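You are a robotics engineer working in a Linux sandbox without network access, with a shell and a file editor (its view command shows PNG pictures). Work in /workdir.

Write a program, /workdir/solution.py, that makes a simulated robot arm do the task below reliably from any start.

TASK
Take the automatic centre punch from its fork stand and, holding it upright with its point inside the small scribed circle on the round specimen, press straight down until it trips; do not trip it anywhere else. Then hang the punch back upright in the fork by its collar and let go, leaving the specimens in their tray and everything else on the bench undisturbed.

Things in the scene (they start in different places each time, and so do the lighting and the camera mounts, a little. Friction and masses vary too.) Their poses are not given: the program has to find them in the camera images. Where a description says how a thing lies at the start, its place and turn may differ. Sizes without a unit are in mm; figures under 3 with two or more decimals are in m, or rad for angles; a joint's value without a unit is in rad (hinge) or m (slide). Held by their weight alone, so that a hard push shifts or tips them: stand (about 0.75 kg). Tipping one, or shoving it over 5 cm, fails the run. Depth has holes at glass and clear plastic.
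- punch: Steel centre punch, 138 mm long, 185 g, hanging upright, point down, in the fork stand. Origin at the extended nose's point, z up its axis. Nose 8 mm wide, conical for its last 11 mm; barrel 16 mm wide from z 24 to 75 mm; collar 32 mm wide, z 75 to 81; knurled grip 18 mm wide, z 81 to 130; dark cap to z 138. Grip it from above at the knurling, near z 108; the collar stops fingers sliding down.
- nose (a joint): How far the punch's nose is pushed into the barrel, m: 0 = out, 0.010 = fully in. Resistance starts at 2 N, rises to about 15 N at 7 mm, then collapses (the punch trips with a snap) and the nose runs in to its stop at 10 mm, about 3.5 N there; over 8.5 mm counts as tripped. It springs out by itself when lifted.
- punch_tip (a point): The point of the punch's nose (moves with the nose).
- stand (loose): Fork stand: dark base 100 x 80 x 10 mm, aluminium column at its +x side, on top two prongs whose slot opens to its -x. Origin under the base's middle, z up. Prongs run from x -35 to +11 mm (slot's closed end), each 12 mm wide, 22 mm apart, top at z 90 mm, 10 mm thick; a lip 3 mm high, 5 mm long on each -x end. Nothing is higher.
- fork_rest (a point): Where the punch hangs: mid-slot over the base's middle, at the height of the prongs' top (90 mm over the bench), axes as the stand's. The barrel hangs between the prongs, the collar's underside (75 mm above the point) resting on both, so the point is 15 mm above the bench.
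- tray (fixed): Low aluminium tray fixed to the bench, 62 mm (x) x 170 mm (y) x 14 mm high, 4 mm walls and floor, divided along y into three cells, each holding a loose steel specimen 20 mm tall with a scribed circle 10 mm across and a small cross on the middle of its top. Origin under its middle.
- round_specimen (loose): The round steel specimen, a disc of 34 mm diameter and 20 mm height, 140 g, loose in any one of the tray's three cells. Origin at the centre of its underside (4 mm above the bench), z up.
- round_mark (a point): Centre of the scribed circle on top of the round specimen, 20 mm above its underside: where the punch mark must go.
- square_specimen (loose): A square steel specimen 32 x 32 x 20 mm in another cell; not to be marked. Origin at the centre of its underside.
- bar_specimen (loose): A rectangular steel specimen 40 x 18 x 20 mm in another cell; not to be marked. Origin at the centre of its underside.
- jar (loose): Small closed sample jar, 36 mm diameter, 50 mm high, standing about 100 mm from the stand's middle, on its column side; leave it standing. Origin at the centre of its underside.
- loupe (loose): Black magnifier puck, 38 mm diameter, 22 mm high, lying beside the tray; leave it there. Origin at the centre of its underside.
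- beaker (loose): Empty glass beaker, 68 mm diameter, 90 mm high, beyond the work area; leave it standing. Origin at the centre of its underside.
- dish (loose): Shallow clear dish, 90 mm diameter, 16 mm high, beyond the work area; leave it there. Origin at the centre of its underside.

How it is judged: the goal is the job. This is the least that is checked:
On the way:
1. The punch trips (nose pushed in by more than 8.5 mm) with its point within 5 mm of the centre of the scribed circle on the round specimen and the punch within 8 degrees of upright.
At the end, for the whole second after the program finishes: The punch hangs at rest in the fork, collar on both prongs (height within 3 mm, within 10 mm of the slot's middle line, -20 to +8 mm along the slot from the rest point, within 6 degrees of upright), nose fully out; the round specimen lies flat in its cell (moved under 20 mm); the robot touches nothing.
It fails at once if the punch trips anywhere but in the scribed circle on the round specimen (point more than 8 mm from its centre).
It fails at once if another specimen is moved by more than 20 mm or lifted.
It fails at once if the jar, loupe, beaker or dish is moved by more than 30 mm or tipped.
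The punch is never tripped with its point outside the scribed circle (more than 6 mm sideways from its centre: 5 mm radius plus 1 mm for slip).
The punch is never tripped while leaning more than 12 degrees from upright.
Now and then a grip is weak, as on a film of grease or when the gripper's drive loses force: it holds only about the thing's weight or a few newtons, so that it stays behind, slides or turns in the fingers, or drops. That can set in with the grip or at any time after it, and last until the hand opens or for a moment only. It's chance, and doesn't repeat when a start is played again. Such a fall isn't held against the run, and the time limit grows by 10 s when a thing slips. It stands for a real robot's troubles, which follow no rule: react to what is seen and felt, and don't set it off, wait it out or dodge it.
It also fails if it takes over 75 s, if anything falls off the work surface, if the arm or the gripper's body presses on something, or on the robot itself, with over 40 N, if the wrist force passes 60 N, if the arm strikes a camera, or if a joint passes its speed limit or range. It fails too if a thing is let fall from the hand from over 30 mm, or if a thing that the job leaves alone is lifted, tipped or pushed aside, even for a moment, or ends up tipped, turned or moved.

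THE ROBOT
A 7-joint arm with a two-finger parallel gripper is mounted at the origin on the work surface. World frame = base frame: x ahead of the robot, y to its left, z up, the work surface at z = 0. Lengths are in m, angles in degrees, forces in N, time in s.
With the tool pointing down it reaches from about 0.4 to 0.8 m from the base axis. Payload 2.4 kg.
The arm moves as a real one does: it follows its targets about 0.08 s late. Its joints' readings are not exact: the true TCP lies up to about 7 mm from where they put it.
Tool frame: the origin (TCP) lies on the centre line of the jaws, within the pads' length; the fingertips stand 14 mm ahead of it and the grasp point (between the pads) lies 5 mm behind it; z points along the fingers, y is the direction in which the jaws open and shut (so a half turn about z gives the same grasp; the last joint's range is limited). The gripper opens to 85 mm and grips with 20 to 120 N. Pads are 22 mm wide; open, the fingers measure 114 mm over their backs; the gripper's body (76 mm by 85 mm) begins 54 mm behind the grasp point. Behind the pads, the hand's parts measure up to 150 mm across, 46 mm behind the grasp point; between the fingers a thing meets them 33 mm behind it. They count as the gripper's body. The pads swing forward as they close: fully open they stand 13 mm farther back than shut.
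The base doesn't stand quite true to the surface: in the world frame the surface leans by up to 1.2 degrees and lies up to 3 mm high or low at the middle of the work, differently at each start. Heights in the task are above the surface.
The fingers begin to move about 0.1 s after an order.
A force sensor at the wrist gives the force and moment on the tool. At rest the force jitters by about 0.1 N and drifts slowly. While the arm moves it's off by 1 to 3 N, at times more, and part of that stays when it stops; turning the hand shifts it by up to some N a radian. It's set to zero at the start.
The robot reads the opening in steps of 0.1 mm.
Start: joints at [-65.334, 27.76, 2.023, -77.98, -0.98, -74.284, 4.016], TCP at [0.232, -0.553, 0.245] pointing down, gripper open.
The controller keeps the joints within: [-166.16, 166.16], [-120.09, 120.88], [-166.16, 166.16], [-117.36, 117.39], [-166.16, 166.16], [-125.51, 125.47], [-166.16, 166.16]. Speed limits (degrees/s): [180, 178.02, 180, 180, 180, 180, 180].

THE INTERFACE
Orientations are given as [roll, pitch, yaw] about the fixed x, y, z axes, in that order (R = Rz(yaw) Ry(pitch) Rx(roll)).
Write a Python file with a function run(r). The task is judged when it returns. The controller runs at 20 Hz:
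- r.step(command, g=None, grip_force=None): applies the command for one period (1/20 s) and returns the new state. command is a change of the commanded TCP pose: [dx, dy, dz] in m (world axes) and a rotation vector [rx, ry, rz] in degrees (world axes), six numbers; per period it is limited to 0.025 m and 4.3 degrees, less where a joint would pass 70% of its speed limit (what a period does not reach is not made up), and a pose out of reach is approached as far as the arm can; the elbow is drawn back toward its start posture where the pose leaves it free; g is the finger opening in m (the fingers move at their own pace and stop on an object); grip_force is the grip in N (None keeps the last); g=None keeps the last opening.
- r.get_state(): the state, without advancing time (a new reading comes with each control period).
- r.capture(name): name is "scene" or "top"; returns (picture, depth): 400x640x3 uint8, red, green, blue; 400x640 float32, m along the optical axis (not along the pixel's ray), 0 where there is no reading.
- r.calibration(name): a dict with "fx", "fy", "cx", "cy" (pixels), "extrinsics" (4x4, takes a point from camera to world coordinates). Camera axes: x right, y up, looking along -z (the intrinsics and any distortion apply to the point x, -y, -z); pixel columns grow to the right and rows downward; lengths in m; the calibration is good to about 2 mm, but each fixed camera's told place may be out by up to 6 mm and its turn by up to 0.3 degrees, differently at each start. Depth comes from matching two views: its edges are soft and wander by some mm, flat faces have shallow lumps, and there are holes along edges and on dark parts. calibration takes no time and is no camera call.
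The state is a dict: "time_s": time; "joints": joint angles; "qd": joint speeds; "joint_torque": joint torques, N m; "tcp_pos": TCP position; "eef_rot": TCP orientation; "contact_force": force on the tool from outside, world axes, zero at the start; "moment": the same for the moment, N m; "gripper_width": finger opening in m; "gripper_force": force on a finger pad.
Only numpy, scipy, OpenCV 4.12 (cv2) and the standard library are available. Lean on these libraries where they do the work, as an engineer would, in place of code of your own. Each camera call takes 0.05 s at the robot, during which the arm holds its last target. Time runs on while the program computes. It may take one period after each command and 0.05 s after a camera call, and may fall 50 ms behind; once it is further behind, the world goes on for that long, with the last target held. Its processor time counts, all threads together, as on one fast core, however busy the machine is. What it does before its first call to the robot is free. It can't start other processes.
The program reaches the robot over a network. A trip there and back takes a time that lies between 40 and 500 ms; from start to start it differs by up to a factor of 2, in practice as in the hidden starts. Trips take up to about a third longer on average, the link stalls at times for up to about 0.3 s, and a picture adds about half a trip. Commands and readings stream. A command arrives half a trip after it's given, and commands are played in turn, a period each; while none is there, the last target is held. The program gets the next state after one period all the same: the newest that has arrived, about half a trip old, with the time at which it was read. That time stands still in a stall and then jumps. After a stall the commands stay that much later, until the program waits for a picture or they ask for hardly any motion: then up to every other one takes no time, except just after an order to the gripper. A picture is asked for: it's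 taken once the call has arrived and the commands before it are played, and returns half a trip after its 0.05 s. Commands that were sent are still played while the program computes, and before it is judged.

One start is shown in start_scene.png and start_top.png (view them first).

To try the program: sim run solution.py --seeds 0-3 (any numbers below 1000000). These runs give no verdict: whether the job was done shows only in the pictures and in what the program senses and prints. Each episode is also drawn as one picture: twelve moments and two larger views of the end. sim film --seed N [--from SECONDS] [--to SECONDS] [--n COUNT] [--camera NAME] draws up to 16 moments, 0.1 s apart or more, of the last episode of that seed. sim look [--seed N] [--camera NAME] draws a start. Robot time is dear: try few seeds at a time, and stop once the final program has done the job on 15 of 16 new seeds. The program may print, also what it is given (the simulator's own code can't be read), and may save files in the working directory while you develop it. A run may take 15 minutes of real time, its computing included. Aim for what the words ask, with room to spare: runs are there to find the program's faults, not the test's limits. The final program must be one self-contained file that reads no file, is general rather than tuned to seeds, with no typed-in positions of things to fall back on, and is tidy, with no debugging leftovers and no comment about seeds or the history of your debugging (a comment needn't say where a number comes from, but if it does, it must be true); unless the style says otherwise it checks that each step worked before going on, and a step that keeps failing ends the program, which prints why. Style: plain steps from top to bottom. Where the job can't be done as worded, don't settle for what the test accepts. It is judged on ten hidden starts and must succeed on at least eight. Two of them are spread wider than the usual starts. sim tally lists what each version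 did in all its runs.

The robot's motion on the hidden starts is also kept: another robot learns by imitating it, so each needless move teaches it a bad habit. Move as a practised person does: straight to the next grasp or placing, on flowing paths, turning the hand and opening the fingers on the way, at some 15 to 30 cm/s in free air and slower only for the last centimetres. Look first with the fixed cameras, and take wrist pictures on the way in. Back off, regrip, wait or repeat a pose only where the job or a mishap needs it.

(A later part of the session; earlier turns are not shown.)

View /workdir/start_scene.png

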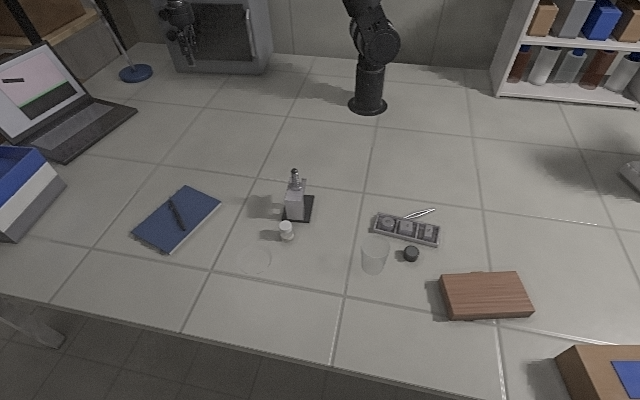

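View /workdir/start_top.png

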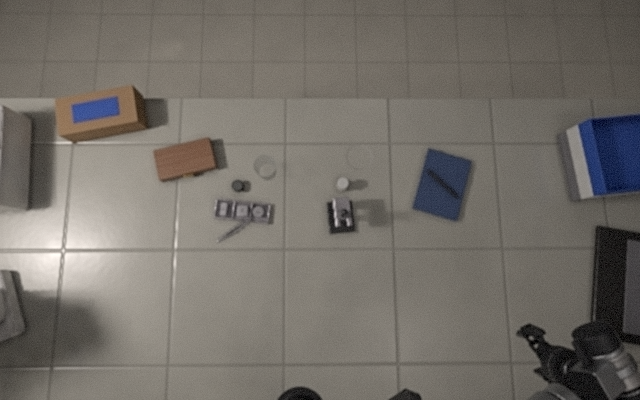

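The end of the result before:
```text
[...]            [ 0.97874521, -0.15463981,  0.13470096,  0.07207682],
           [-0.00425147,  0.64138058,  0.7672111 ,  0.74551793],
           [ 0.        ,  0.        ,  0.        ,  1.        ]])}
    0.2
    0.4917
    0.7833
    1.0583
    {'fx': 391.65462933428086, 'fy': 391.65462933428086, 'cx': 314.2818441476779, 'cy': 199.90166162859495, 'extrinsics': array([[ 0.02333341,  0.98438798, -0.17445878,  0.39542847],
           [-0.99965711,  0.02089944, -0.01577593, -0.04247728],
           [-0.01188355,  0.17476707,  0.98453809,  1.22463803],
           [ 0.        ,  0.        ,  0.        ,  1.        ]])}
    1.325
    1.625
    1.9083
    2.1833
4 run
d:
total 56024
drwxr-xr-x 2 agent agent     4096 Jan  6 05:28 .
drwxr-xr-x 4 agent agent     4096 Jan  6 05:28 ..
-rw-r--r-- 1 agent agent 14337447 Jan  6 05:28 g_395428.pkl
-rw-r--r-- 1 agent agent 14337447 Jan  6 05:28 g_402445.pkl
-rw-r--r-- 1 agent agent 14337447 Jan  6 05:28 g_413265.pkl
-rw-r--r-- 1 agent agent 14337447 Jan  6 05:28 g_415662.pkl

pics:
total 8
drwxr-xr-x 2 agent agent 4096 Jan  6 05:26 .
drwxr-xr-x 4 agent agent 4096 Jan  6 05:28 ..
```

```bash
cd /workdir; cat > view.py <<'E'
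import numpy as np, cv2, pickle, glob, sys
def cloud(d,c):
    v,u=np.mgrid[:400,:640]
    p=np.stack([(u-c['cx'])/c['fx']*d,-(v-c['cy'])/c['fy']*d,-d],-1)
    E=c['extrinsics']; return p@E[:3,:3].T+E[:3,3]
def proj(P,c):
    E=c['extrinsics']; q=(np.asarray(P)-E[:3,3])@E[:3,:3]
    return np.stack([c['cx']+c['fx']*q[...,0]/-q[...,2],c['cy']-c['fy']*q[...,1]/-q[...,2]],-1)
if __name__=='__main__':
  for k,f in enumerate(sorted(glob.glob('d/g_*'))):
    o=pickle.load(open(f,'rb')); rows=[]
    for n in('scene','top'):
        c=o[n+'_cal']; im,d=o[n][0]
        u,v=proj([.58,0.02,0.03],c).astype(int)
        sl=np.s_[v-50:v+50,u-110:u+110]
        z=cloud(d,c)[...,2]
        zc=cv2.applyColorMap(np.clip((z+.015)/.13*255,0,255).astype(np.uint8),cv2.COLORMAP_TURBO); zc[d==0]=0
        rows.append(np.hstack([cv2.resize(im[sl][...,::-1],None,fx=4.5,fy=4.5,interpolation=cv2.INTER_CUBIC),cv2.resize(zc[sl],None,fx=4.5,fy=4.5,interpolation=cv2.INTER_NEAREST)]))
        ims=np.array([a for a,b in o[n]],float); ds=np.array([b for a,b in o[n]])
        print(n,ims.std(0)[sl].mean(),np.median(ds.std(0)[sl]))
    cv2.imwrite('pics/v%d.png'%k,np.vstack(rows))
E
python3 view.py; ls . pics; sim look --seed 1 --camera wrist
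```

View /workdir/pics/v0.png

View /workdir/pics/v2.png

```text
scene 1.3463309761098932 0.001522586
top 2.2393124908494277 0.0020233823
scene 1.4175160422221869 0.0015297062
top 2.2661296320062085 0.00201139
scene 1.4049133749639247 0.0014825955
top 2.174156437848813 0.0019723987
scene 1.3812483922829057 0.0014531314
top 2.1853327940378495 0.0020130938
.:
d
grab.py
pics
start_scene.png
start_top.png
view.py

pics:
v0.png
v1.png
v2.png
v3.png
refused: cameras: scene, top
```

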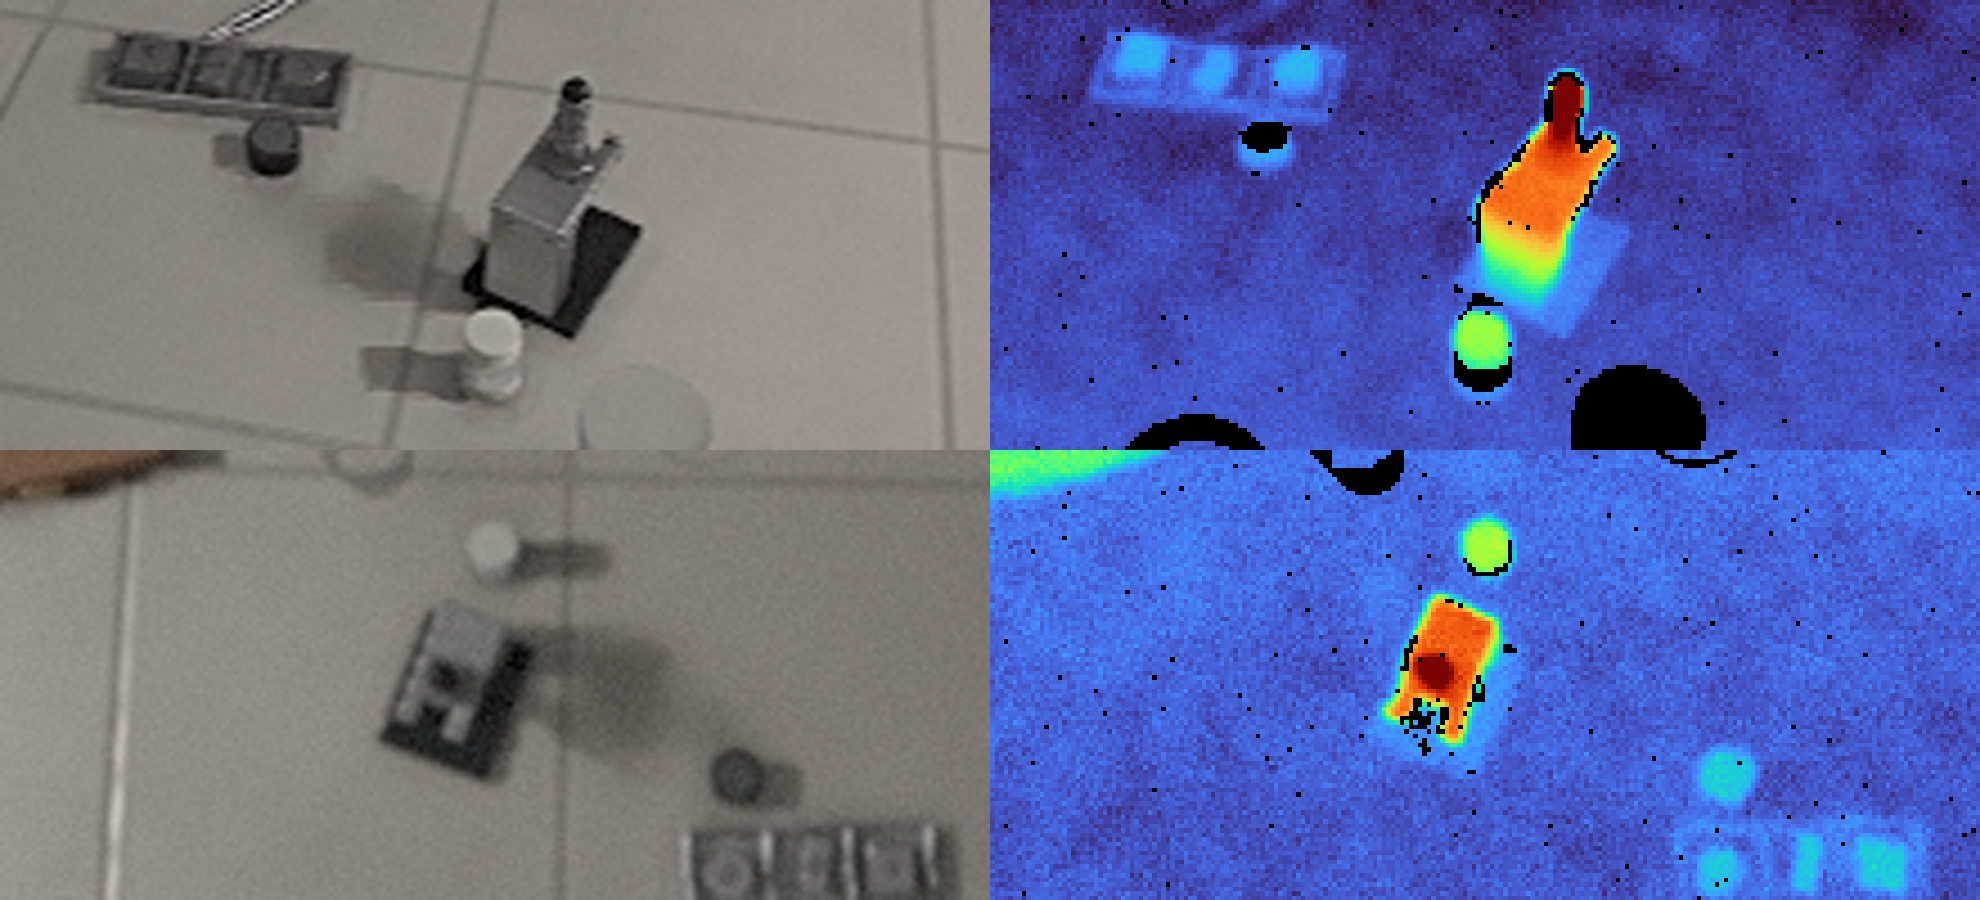

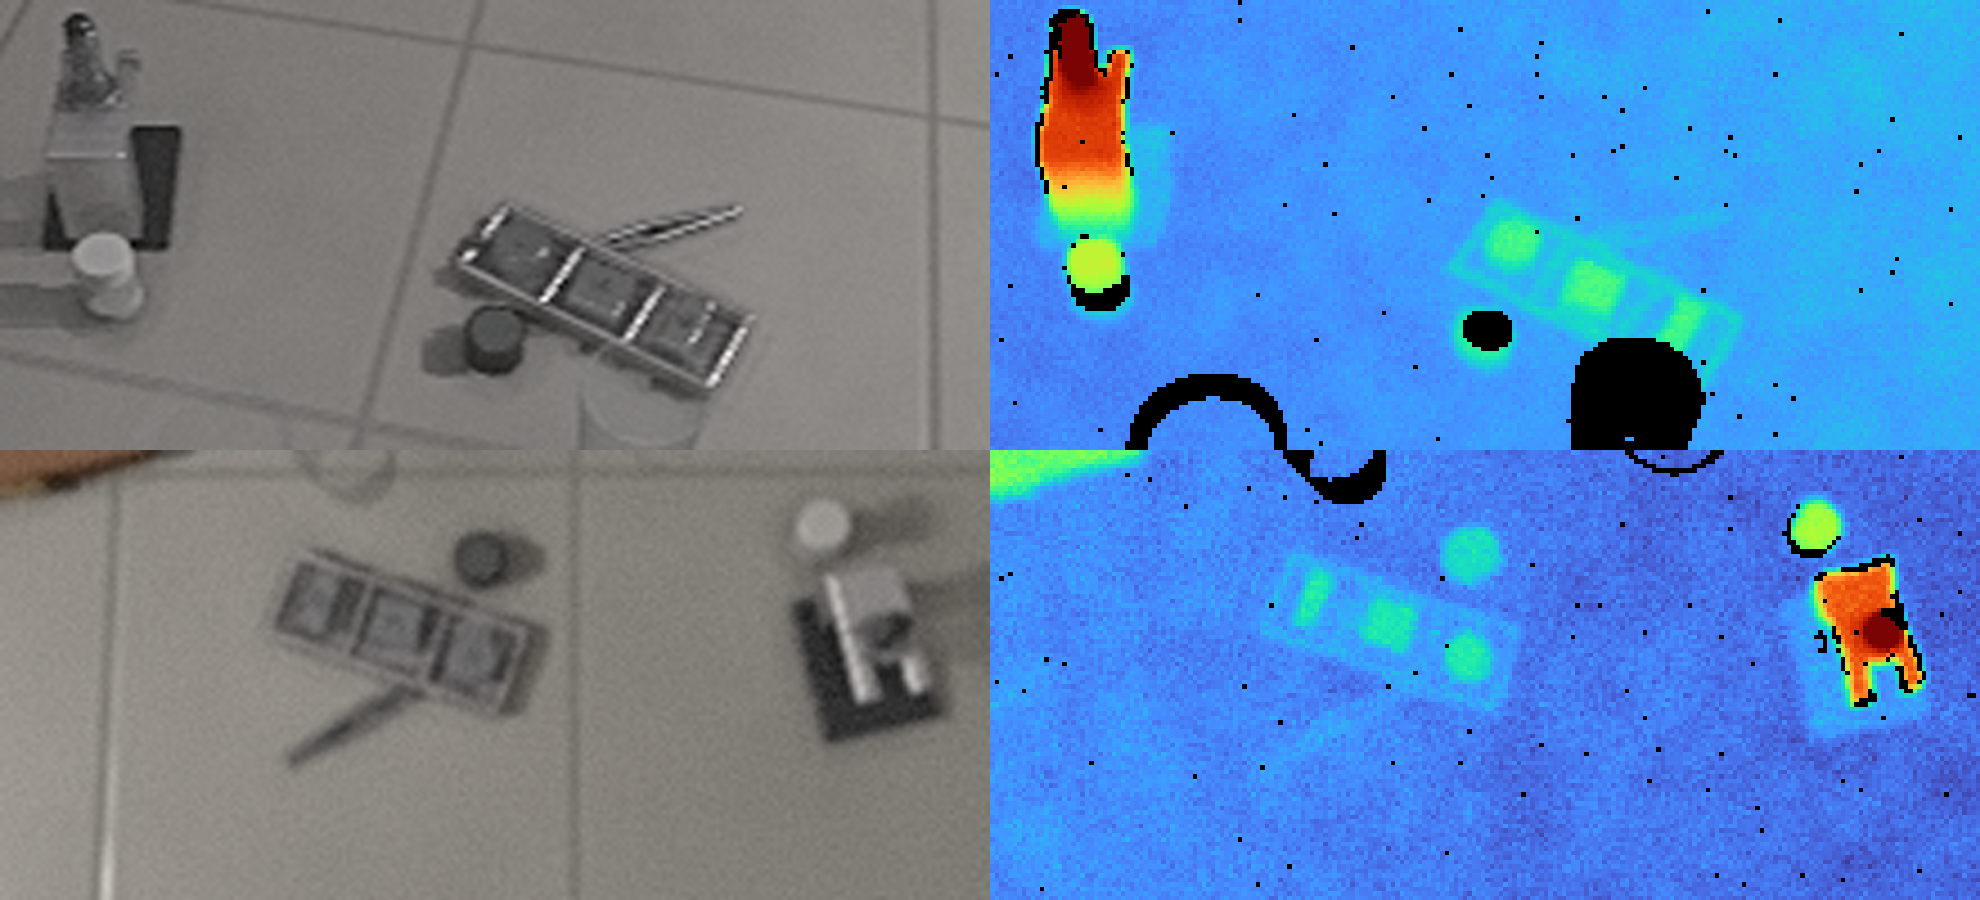

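```bash
cd /workdir; cat > v2.py <<'E'
from view import *
def plane(P):
    Q=P[::3,::3].reshape(-1,3); Q=Q[(Q[:,0]>.35)&(Q[:,0]<.78)&(abs(Q[:,1])<.35)&(abs(Q[:,2])<.03)]
    A=np.c_[Q[:,0]-.57,Q[:,1],np.ones(len(Q))]; k=np.ones(len(Q),bool)
    for t in(.012,.006,.004,.004):
        c=np.linalg.lstsq(A[k],Q[k,2],rcond=None)[0]; k=abs(A@c-Q[:,2])<t
    return c
rows=[]
for k,f in enumerate(sorted(glob.glob('d/g_*'))):
    o=pickle.load(open(f,'rb')); row=[]
    for n in('scene','top'):
        c=o[n+'_cal']; im,d=o[n][0]
        P=cloud(d,c); pl=plane(P); print(n,np.degrees(pl[:2]),pl[2])
        h=P[...,2]-(pl[0]*(P[...,0]-.57)+pl[1]*P[...,1]+pl[2])
        img=np.zeros((500,1000,3),np.uint8)
        m=(d>0)&(h<.2)&(h>-.02); Q=P[m]; hh=h[m]; i=np.argsort(hh); Q=Q[i]; hh=hh[i]
        col=cv2.applyColorMap(np.clip(np.where(hh<.03,(hh+.005)/.035*180,180+(hh-.03)/.125*75),0,255).astype(np.uint8)[:,None],cv2.COLORMAP_TURBO)[:,0]
        for q,cc in zip(Q,col):
            u,v=int(500-q[1]*2000),int((.71-q[0])*2000)
            if 0<u<1000 and 0<v<500: cv2.circle(img,(u,v),2,cc.tolist(),-1)
        row.append(img)
    rows.append(np.hstack(row))
cv2.imwrite('pics/o.png',np.vstack(rows))
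E
python3 v2.py
```

View /workdir/pics/o.png

```text
scene [1.17822721 0.21336557] -0.0053755036370515515
top [1.04317448 0.150258  ] -0.0003969520901993524
scene [0.21904072 1.08513561] -0.006177405471544817
top [0.21785075 0.85608518] 0.006255192204686159
scene [-0.27999229  0.85931101] 0.010658731238597726
top [-0.06011808  0.72553934] 0.004770492157143908
scene [-0.92702424  0.06401224] -0.0011452432654854125
top [-1.05482403  0.25742417] -0.0034855975406031933
```

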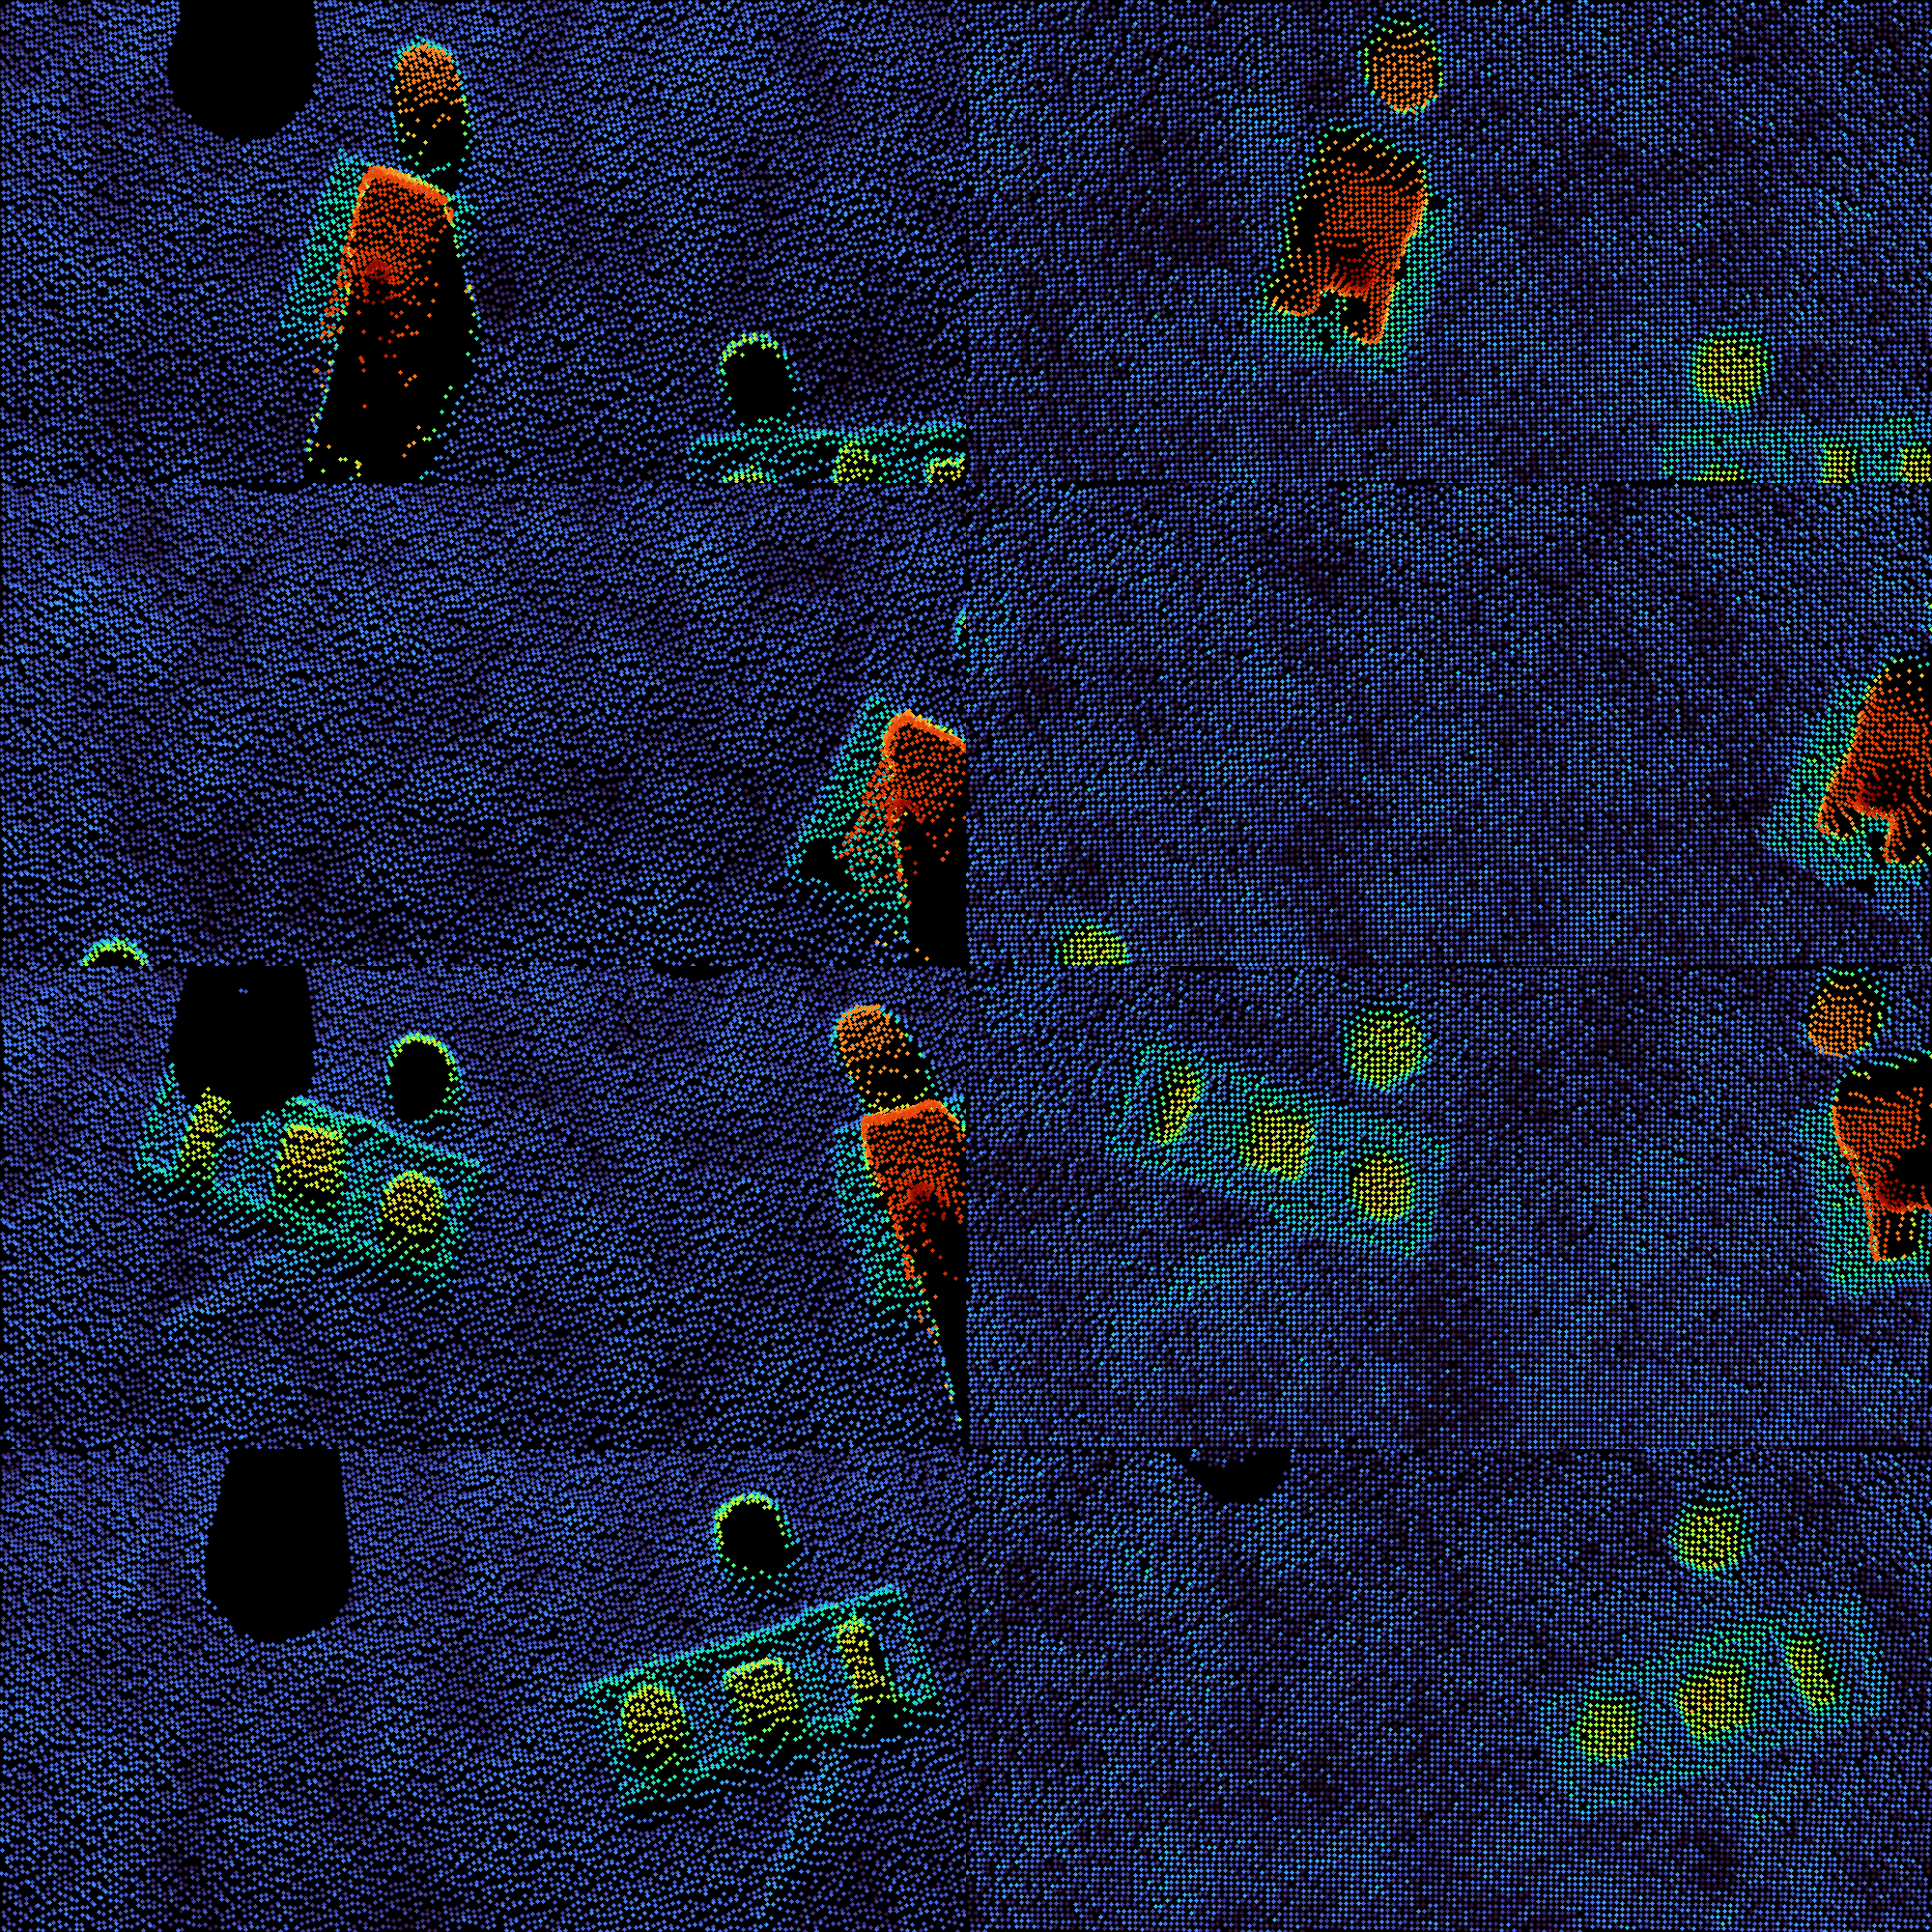

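```bash
cd /workdir; cat > grab2.py <<'E'
import numpy as np, pickle, cv2
from scipy.spatial.transform import Rotation as Ro
def cloud(d,c):
    v,u=np.mgrid[:400,:640]
    p=np.stack([(u-c['cx'])/c['fx']*d,-(v-c['cy'])/c['fy']*d,-d],-1)
    E=c['extrinsics']; return p@E[:3,:3].T+E[:3,3]
def run(r):
    out={}; s=r.get_state()
    for n in ("scene","top"):
        out[n+'_cal']=r.calibration(n); out[n]=[r.capture(n) for i in range(2)]
    d=out['top'][0][1]; P=cloud(d,out['top_cal'])
    m=(d>0)&(P[...,2]>.115)&(P[...,2]<.18)&(P[...,0]>.35)&(P[...,0]<.72)&(abs(P[...,1])<.33)
    c=np.median(P[m],0); print(c,m.sum())
    cur=[s['tcp_pos'].copy(),Ro.from_euler('xyz',s['eef_rot'],degrees=True)]
    def go(p,yaw,T,g):
        R=Ro.from_euler('xyz',[180,0,yaw],degrees=True); rv=(R*cur[1].inv()).as_rotvec(degrees=True); dp=p-cur[0]
        t=np.linspace(0,1,int(T*20)+1); u=np.diff(3*t**2-2*t**3)
        for k in u: r.step(np.r_[dp*k,rv*k],g=g)
        cur[:]=[p,R]
        for i in range(3): r.step(np.zeros(6))
    out['h']=[]
    for dz,yaw,T,g in((.23,0,3.,.085),(.185,0,.6,.05),(.185,25,.8,.05),(.185,-25,1,.018)):
        go(np.r_[c[:2],dz],yaw,T,g)
        for i in range(6): r.step(np.zeros(6))
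        a=r.capture('scene'); b=r.capture('top'); s=r.get_state(); out['h'].append((a,b,s)); print(s['time_s'],s['tcp_pos']-cur[0],s['eef_rot'],s['joints'].round(1),s['gripper_width'],s['contact_force'])
    pickle.dump(out,open('d/h_%d.pkl'%int(abs(out['top_cal']['extrinsics'][0][3])*1e6),'wb'))
E
sim run grab2.py --seeds 4-6
cat > v3.py <<'E'
from view import *
for k,f in enumerate(sorted(glob.glob('d/h_*'))):
    o=pickle.load(open(f,'rb')); c=o['scene_cal']; cols=[]
    for (im,d),_,s in o['h']:
        u,v=proj(s['tcp_pos'],c).astype(int); sl=np.s_[v-55:v+55,u-35:u+35]
        zc=cv2.applyColorMap(np.clip((d-np.dot(c['extrinsics'][:3,3]-s['tcp_pos'],c['extrinsics'][:3,2])+.13)/.26*255,0,255).astype(np.uint8),cv2.COLORMAP_TURBO); zc[d==0]=0
        im=(255*(im/255.)**.6).astype(np.uint8)
        cols.append(np.vstack([cv2.resize(im[sl][...,::-1],None,fx=7,fy=7,interpolation=cv2.INTER_CUBIC),cv2.resize(zc[sl],None,fx=7,fy=7,interpolation=cv2.INTER_NEAREST)]))
    cv2.imwrite('pics/h%d.png'%k,np.hstack(cols))
E
python3 v3.py
```

View /workdir/pics/h0.png

```text
seed 4: ran (12.09 s)
  peaks (forces smoothed over 0.04 s; joint_speed as a share of its limit): {'wrist_N': 0.97, 'joint_speed': 0.38}
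  printed:
    [0.46054617 0.13625558 0.1401115 ] 46
    5.2667 [ 2.02307096e-05 -2.50010731e-04  6.33848126e-04] [ 1.79976449e+02 -6.72127755e-02 -1.49788431e-02] [   6.6   11.3   16.5 -103.    -3.5  -66.1   24.2] 0.08496799999999999 [ 0.8780139  -0.27621452 -0.09941096]
    6.8833 [-5.82270227e-05 -1.86923542e-04  5.99205565e-04] [ 1.79983181e+02 -6.38277522e-02 -8.95963667e-03] [  12.6   15.     9.5 -105.3   -2.9  -59.9   23.3] 0.050024 [ 0.88234132 -0.45604441  0.10889523]
    8.6917 [ 1.23848538e-04 -4.98644042e-05  6.24226599e-04] [ 1.79987864e+02 -8.49770467e-02  2.49957649e+01] [  14.8   15.5    6.9 -104.7   -2.1  -59.9   -2.4] 0.050024 [ 1.30828617 -0.01174104 -0.06308101]
    10.7167 [-1.86325375e-05 -5.20194005e-05  6.39327557e-04] [ 1.79996586e+02 -6.17932393e-02 -2.50060732e+01] [  23.2   17.3   -3.1 -102.6    1.   -60.1   44.7] 0.017991999999999998 [ 0.34664695 -0.35983844  0.03721736]
seed 5: ran (12.51 s)
  peaks (forces smoothed over 0.04 s; joint_speed as a share of its limit): {'wrist_N': 1.99, 'joint_speed': 0.37}
  printed:
    [0.5632707  0.14911021 0.13753476] 51
    5.3833 [-3.50976515e-05 -7.11436532e-04  3.82976814e-04] [ 1.79957406e+02 -3.14731409e-02 -2.50539671e-02] [  5.2  23.8  18.  -86.3  -7.6 -71.1  24.3] 0.08496799999999999 [-0.31549352 -0.55103395 -0.03432309]
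    7.1 [ 4.83600939e-05 -4.54330430e-04  3.23181524e-04] [ 1.79984314e+02 -5.46378642e-02 -1.00046367e-02] [  9.7  26.7  11.8 -88.5  -5.9 -65.4  22.8] 0.050024 [-0.21258324 -0.61416519 -0.05735763]
    8.9917 [ 6.77492348e-05 -4.41708889e-04  3.93300106e-04] [ 1.79982265e+02 -5.38576456e-02  2.49926704e+01] [ 10.2  26.8  11.1 -88.3  -5.5 -65.4  -2.5] 0.050024 [-0.30168576 -0.94443115  0.05774551]
    11.1167 [ 0.00028983 -0.00022676  0.000179  ] [-1.79994456e+02 -4.08768742e-02 -2.50162711e+01] [ 18.4  28.8  -0.3 -85.6   0.1 -65.6  43.1] 0.017991999999999998 [-0.13324844 -0.40203474  0.14192067]
seed 6: ran (11.82 s)
  peaks (forces smoothed over 0.04 s; joint_speed as a share of its limit): {'wrist_N': 0.69, 'joint_speed': 0.37}
  printed:
    [ 0.47067879 -0.22604704  0.14241182] 60
    5.0833 [ 7.27971513e-05 -5.07818919e-04  9.44000990e-04] [ 1.79985673e+02 -1.03825281e-01 -1.18707459e-02] [-29.3  17.4   9.3 -94.9  -3.  -67.8 -19.3] 0.08496799999999999 [-1.2421986  -0.33025765 -0.0849376 ]
    6.675 [ 2.94949657e-05 -3.85604812e-04  9.16812609e-04] [ 1.79991875e+02 -1.05410563e-01 -5.81645462e-03] [-26.1  20.6   5.3 -97.6  -2.1 -61.9 -20.1] 0.050024 [-1.16172275 -0.06664187  0.03409151]
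    8.4667 [ 4.68254315e-05 -4.03299009e-04  9.86125497e-04] [ 1.79988277e+02 -1.05854710e-01  2.49958246e+01] [-26.3  20.5   5.6 -97.6  -2.1 -61.9 -45.1] 0.050024 [-1.40404723 -0.47662685 -0.03324293]
    10.4417 [ 0.00040796 -0.00045267  0.00108609] [-1.79990522e+02 -1.30184087e-01 -2.50124993e+01] [-18.8  22.4  -4.1 -95.4   1.8 -62.1   1.7] 0.017991999999999998 [-0.79237414  0.02853508  0.06218924]
seed 4 drawn, picture: /workdir/pics/film_7_4.png
seed 5 drawn, picture: /workdir/pics/film_7_5.png
seed 6 drawn, picture: /workdir/pics/film_7_6.png
3 run
```

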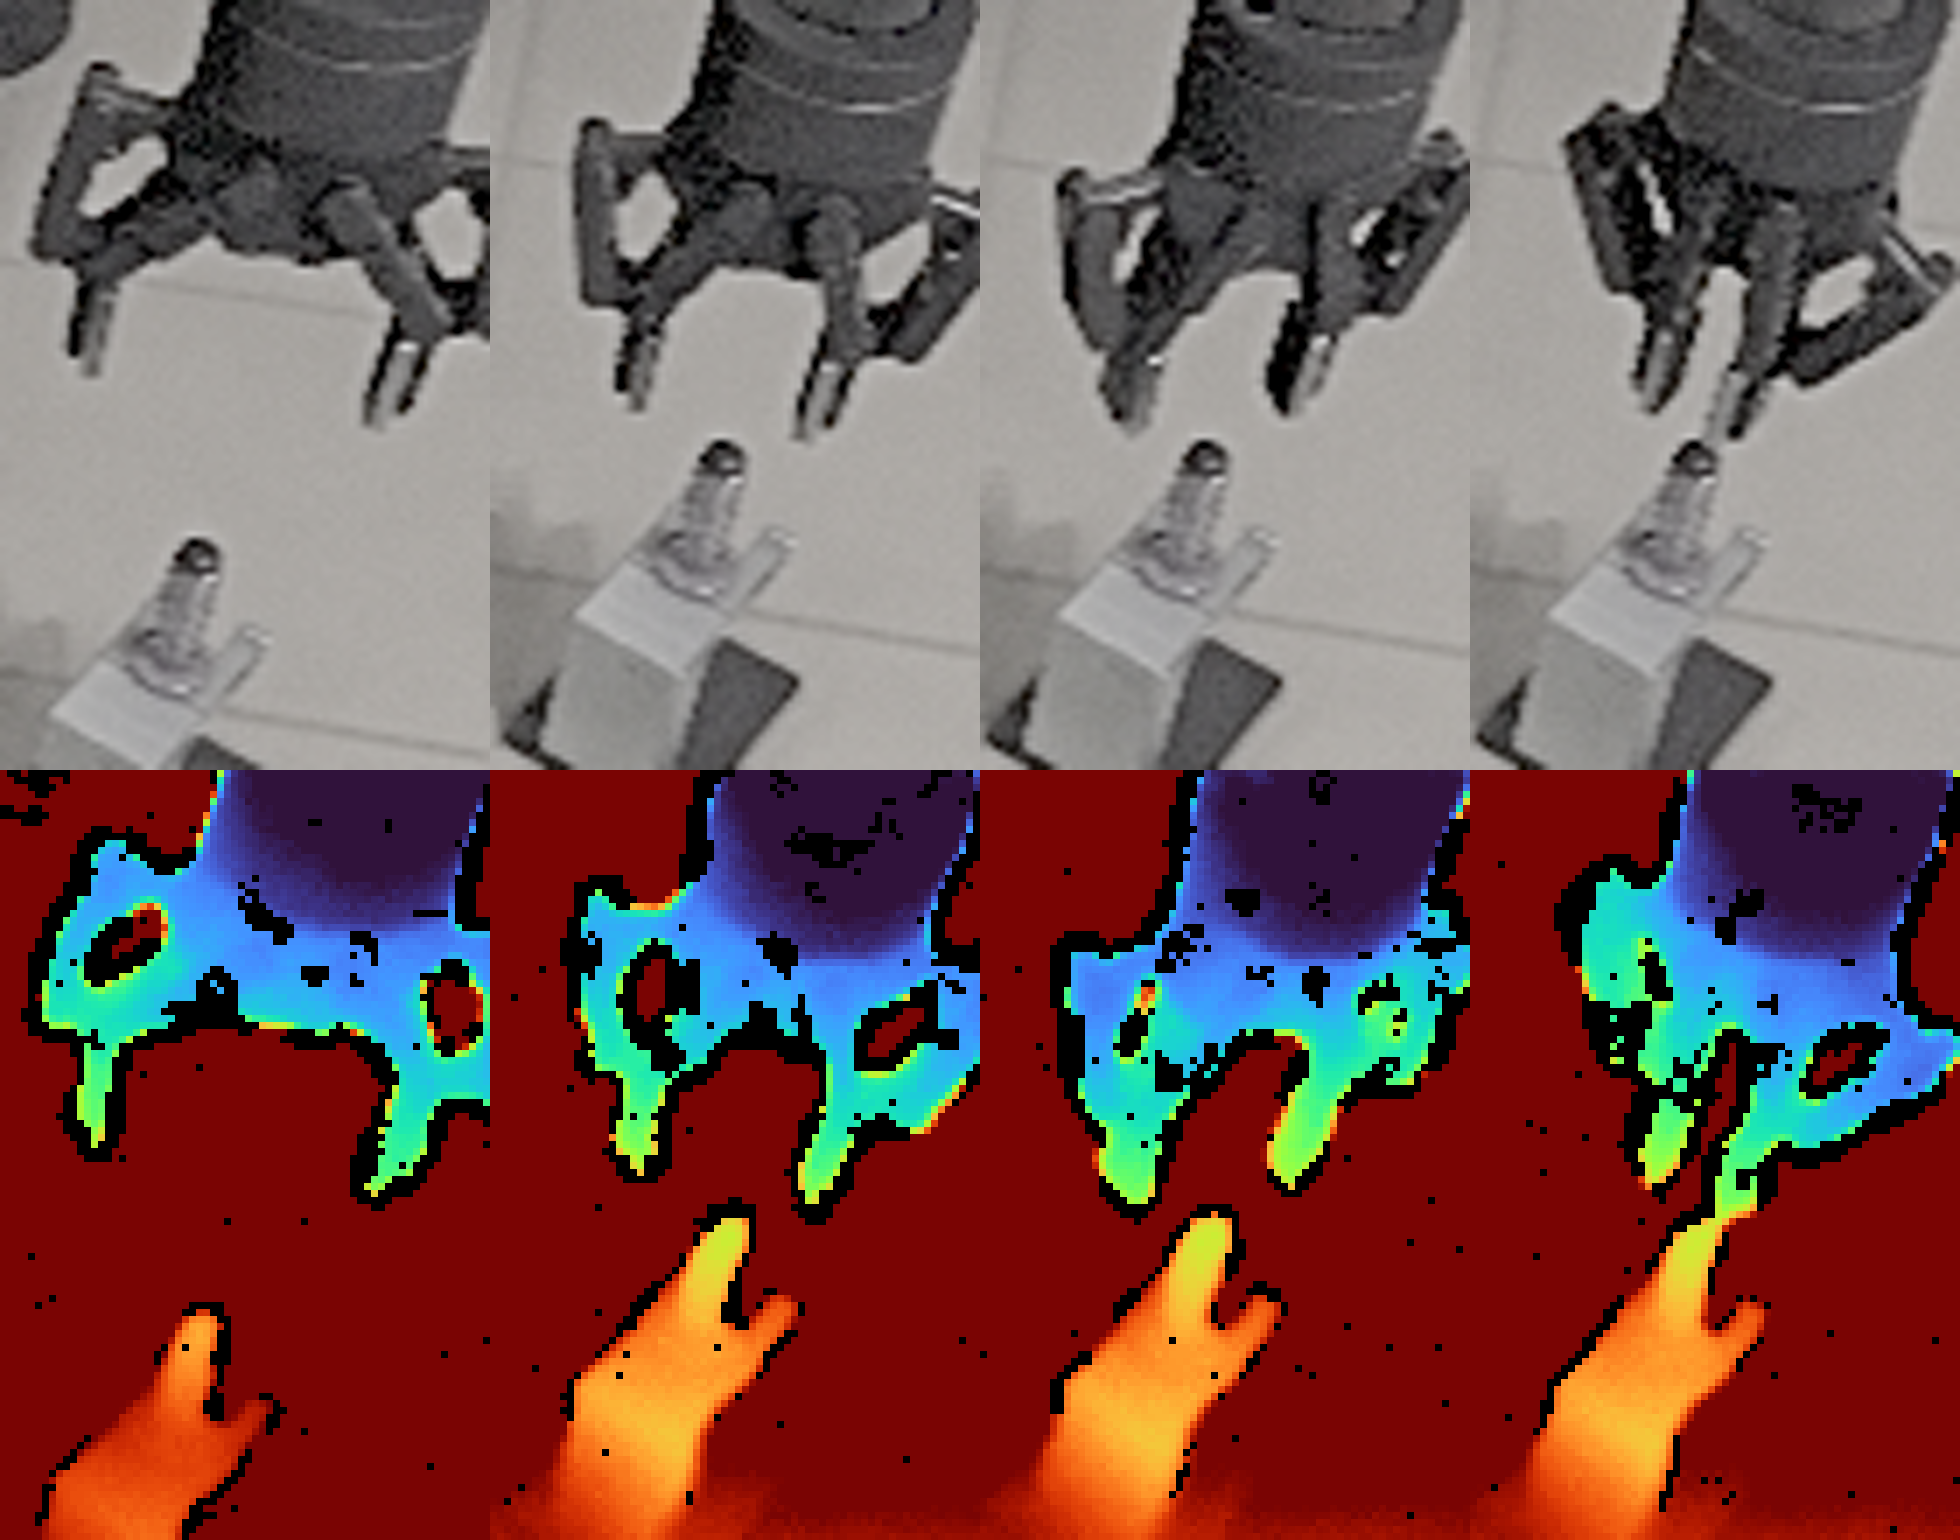

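```bash
cd /workdir; cat > v4.py <<'E'
from view import *
from scipy.spatial.transform import Rotation as Ro
from scipy.optimize import least_squares
rows=[]
for k,f in enumerate(sorted(glob.glob('d/h_*'))):
    o=pickle.load(open(f,'rb')); c=o['scene_cal']; cols=[]
    for j,((im,d),_,s) in enumerate(o['h']):
        R=Ro.from_euler('xyz',s['eef_rot'],degrees=True).as_matrix()
        ok=(cv2.erode(d,np.ones((3,3)))>0)&(cv2.morphologyEx(d,cv2.MORPH_GRADIENT,np.ones((3,3)))<.025)
        T=(cloud(d,c)[ok]-s['tcp_pos'])@R*1000; T=T[(abs(T[:,0])<70)&(abs(T[:,1])<90)&(T[:,2]>-230)&(T[:,2]<30)]
        txt=[]
        for z in range(-70,-200,-15):
            q=T[(T[:,2]<z)&(T[:,2]>z-15)&(abs(T[:,1])<40)&(T[:,0]>10)]
            if len(q)<20: continue
            x=least_squares(lambda x:np.hypot(q[:,0]-x[0],q[:,1]-x[1])-x[2],[0,0,38],loss='soft_l1').x; txt.append('%d:%.0f,%.0f r%.0f'%(z,*x))
        print(k,j,' | '.join(txt))
        if j==1:
            img=np.zeros((800,1100,3),np.uint8)
            for t in T:
                col=cv2.applyColorMap(np.uint8([[np.clip((t[0]+20)/75*255,0,255)]]),cv2.COLORMAP_TURBO)[0,0].tolist()
                cv2.circle(img,(int(280+t[1]*3),int(700+t[2]*3)),3,col,-1); cv2.circle(img,(int(800+t[0]*3),int(700+t[2]*3)),2,col,-1)
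            for z in range(-200,30,20): cv2.line(img,(560,700+z*3),(600,700+z*3),(255,255,255)); cv2.putText(img,str(z),(600,700+z*3),0,.5,(255,255,255))
            cv2.line(img,(280,0),(280,800),(99,99,99));cv2.line(img,(800,0),(800,800),(99,99,99))
            rows.append(img)
cv2.imwrite('pics/o.png',np.vstack(rows[:2]))
E
python3 v4.py
```

View /workdir/pics/o.png

View /workdir/pics/film_7_4.png

```text
0 0 -70:-328283,-35098 r330170 | -85:-69,5 r89 | -100:-43,3 r67 | -115:-0,4 r41 | -130:1,5 r40 | -145:5,5 r37 | -160:-1,5 r30 | -175:6,6 r20 | -190:4,5 r24
0 1 -70:-113453,3006 r113512 | -85:-50,4 r70 | -100:-77,5 r97 | -115:8,5 r33 | -130:6,5 r36 | -145:4,4 r37 | -160:-439,-3 r464 | -175:-6,6 r32 | -190:5,7 r24
0 2 -70:-257927,-2282 r257952 | -85:-202,-15 r220 | -100:-28,28 r41 | -115:8,8 r31 | -130:5,8 r34 | -145:6,8 r33 | -160:-2,8 r32 | -175:-10,2 r33 | -190:1,8 r25
0 3 -70:-388138,52286 r391663 | -85:-124,10 r145 | -100:-110,11 r131 | -115:5,3 r38 | -130:7,2 r36 | -145:6,3 r37 | -160:2,6 r30 | -175:-5,6 r33 | -190:8,3 r23
1 0 -70:-361109,2306 r361130 | -85:-85,9 r102 | -100:-305,6 r318 | -115:3,5 r33 | -130:-3,4 r40 | -145:-2,5 r40 | -160:15,9 r24 | -175:2,1 r18 | -190:0,3 r26
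1 1 -70:-164627,-12591 r165122 | -85:-68,3 r85 | -100:-301,5 r315 | -115:4,5 r34 | -130:0,5 r38 | -145:1,4 r37 | -160:16,7 r21 | -175:1,5 r21 | -190:4,5 r22
1 2 -70:-261231,9030 r261402 | -85:-223,-1 r238 | -100:-447,3 r459 | -115:3,4 r32 | -130:-10,3 r46 | -145:-0,3 r37 | -160:15,10 r19 | -175:-4,6 r23 | -190:-1,6 r24
1 3 -70:-333575,-4145 r333617 | -85:-74,4 r93 | -100:-249,11 r265 | -115:-1,4 r39 | -130:2,3 r38 | -145:4,2 r37 | -160:5,-2 r27 | -175:-4,7 r28 | -190:5,5 r24
2 0 -70:-425769,-24407 r426483 | -85:-63,-1 r81 | -100:-51,-1 r70 | -115:13,-1 r27 | -130:5,2 r35 | -145:10,0 r30 | -160:28,-2 r13 | -175:17,-0 r11 | -190:-2,3 r29
2 1 -70:-221460,12412 r221825 | -85:-85410,9645 r85969 | -100:-124,0 r139 | -115:-2,5 r40 | -130:1,1 r38 | -145:6,-1 r33 | -160:-77826,224227 r237371 | -190:7,2 r22
2 2 -70:-464197,-10232 r464327 | -85:-113,6 r130 | -100:-93,6 r110 | -115:-2,4 r39 | -130:-1,2 r39 | -145:6,2 r33 | -160:-24,7 r48 | -175:12,4 r16 | -190:5,5 r23
2 3 -70:-88,-1 r108 | -85:-109138,11149 r109724 | -115:-3,10 r46 | -130:6,1 r35 | -160:-8,4 r34 | -175:3,1 r26 | -190:4,-1 r25
```

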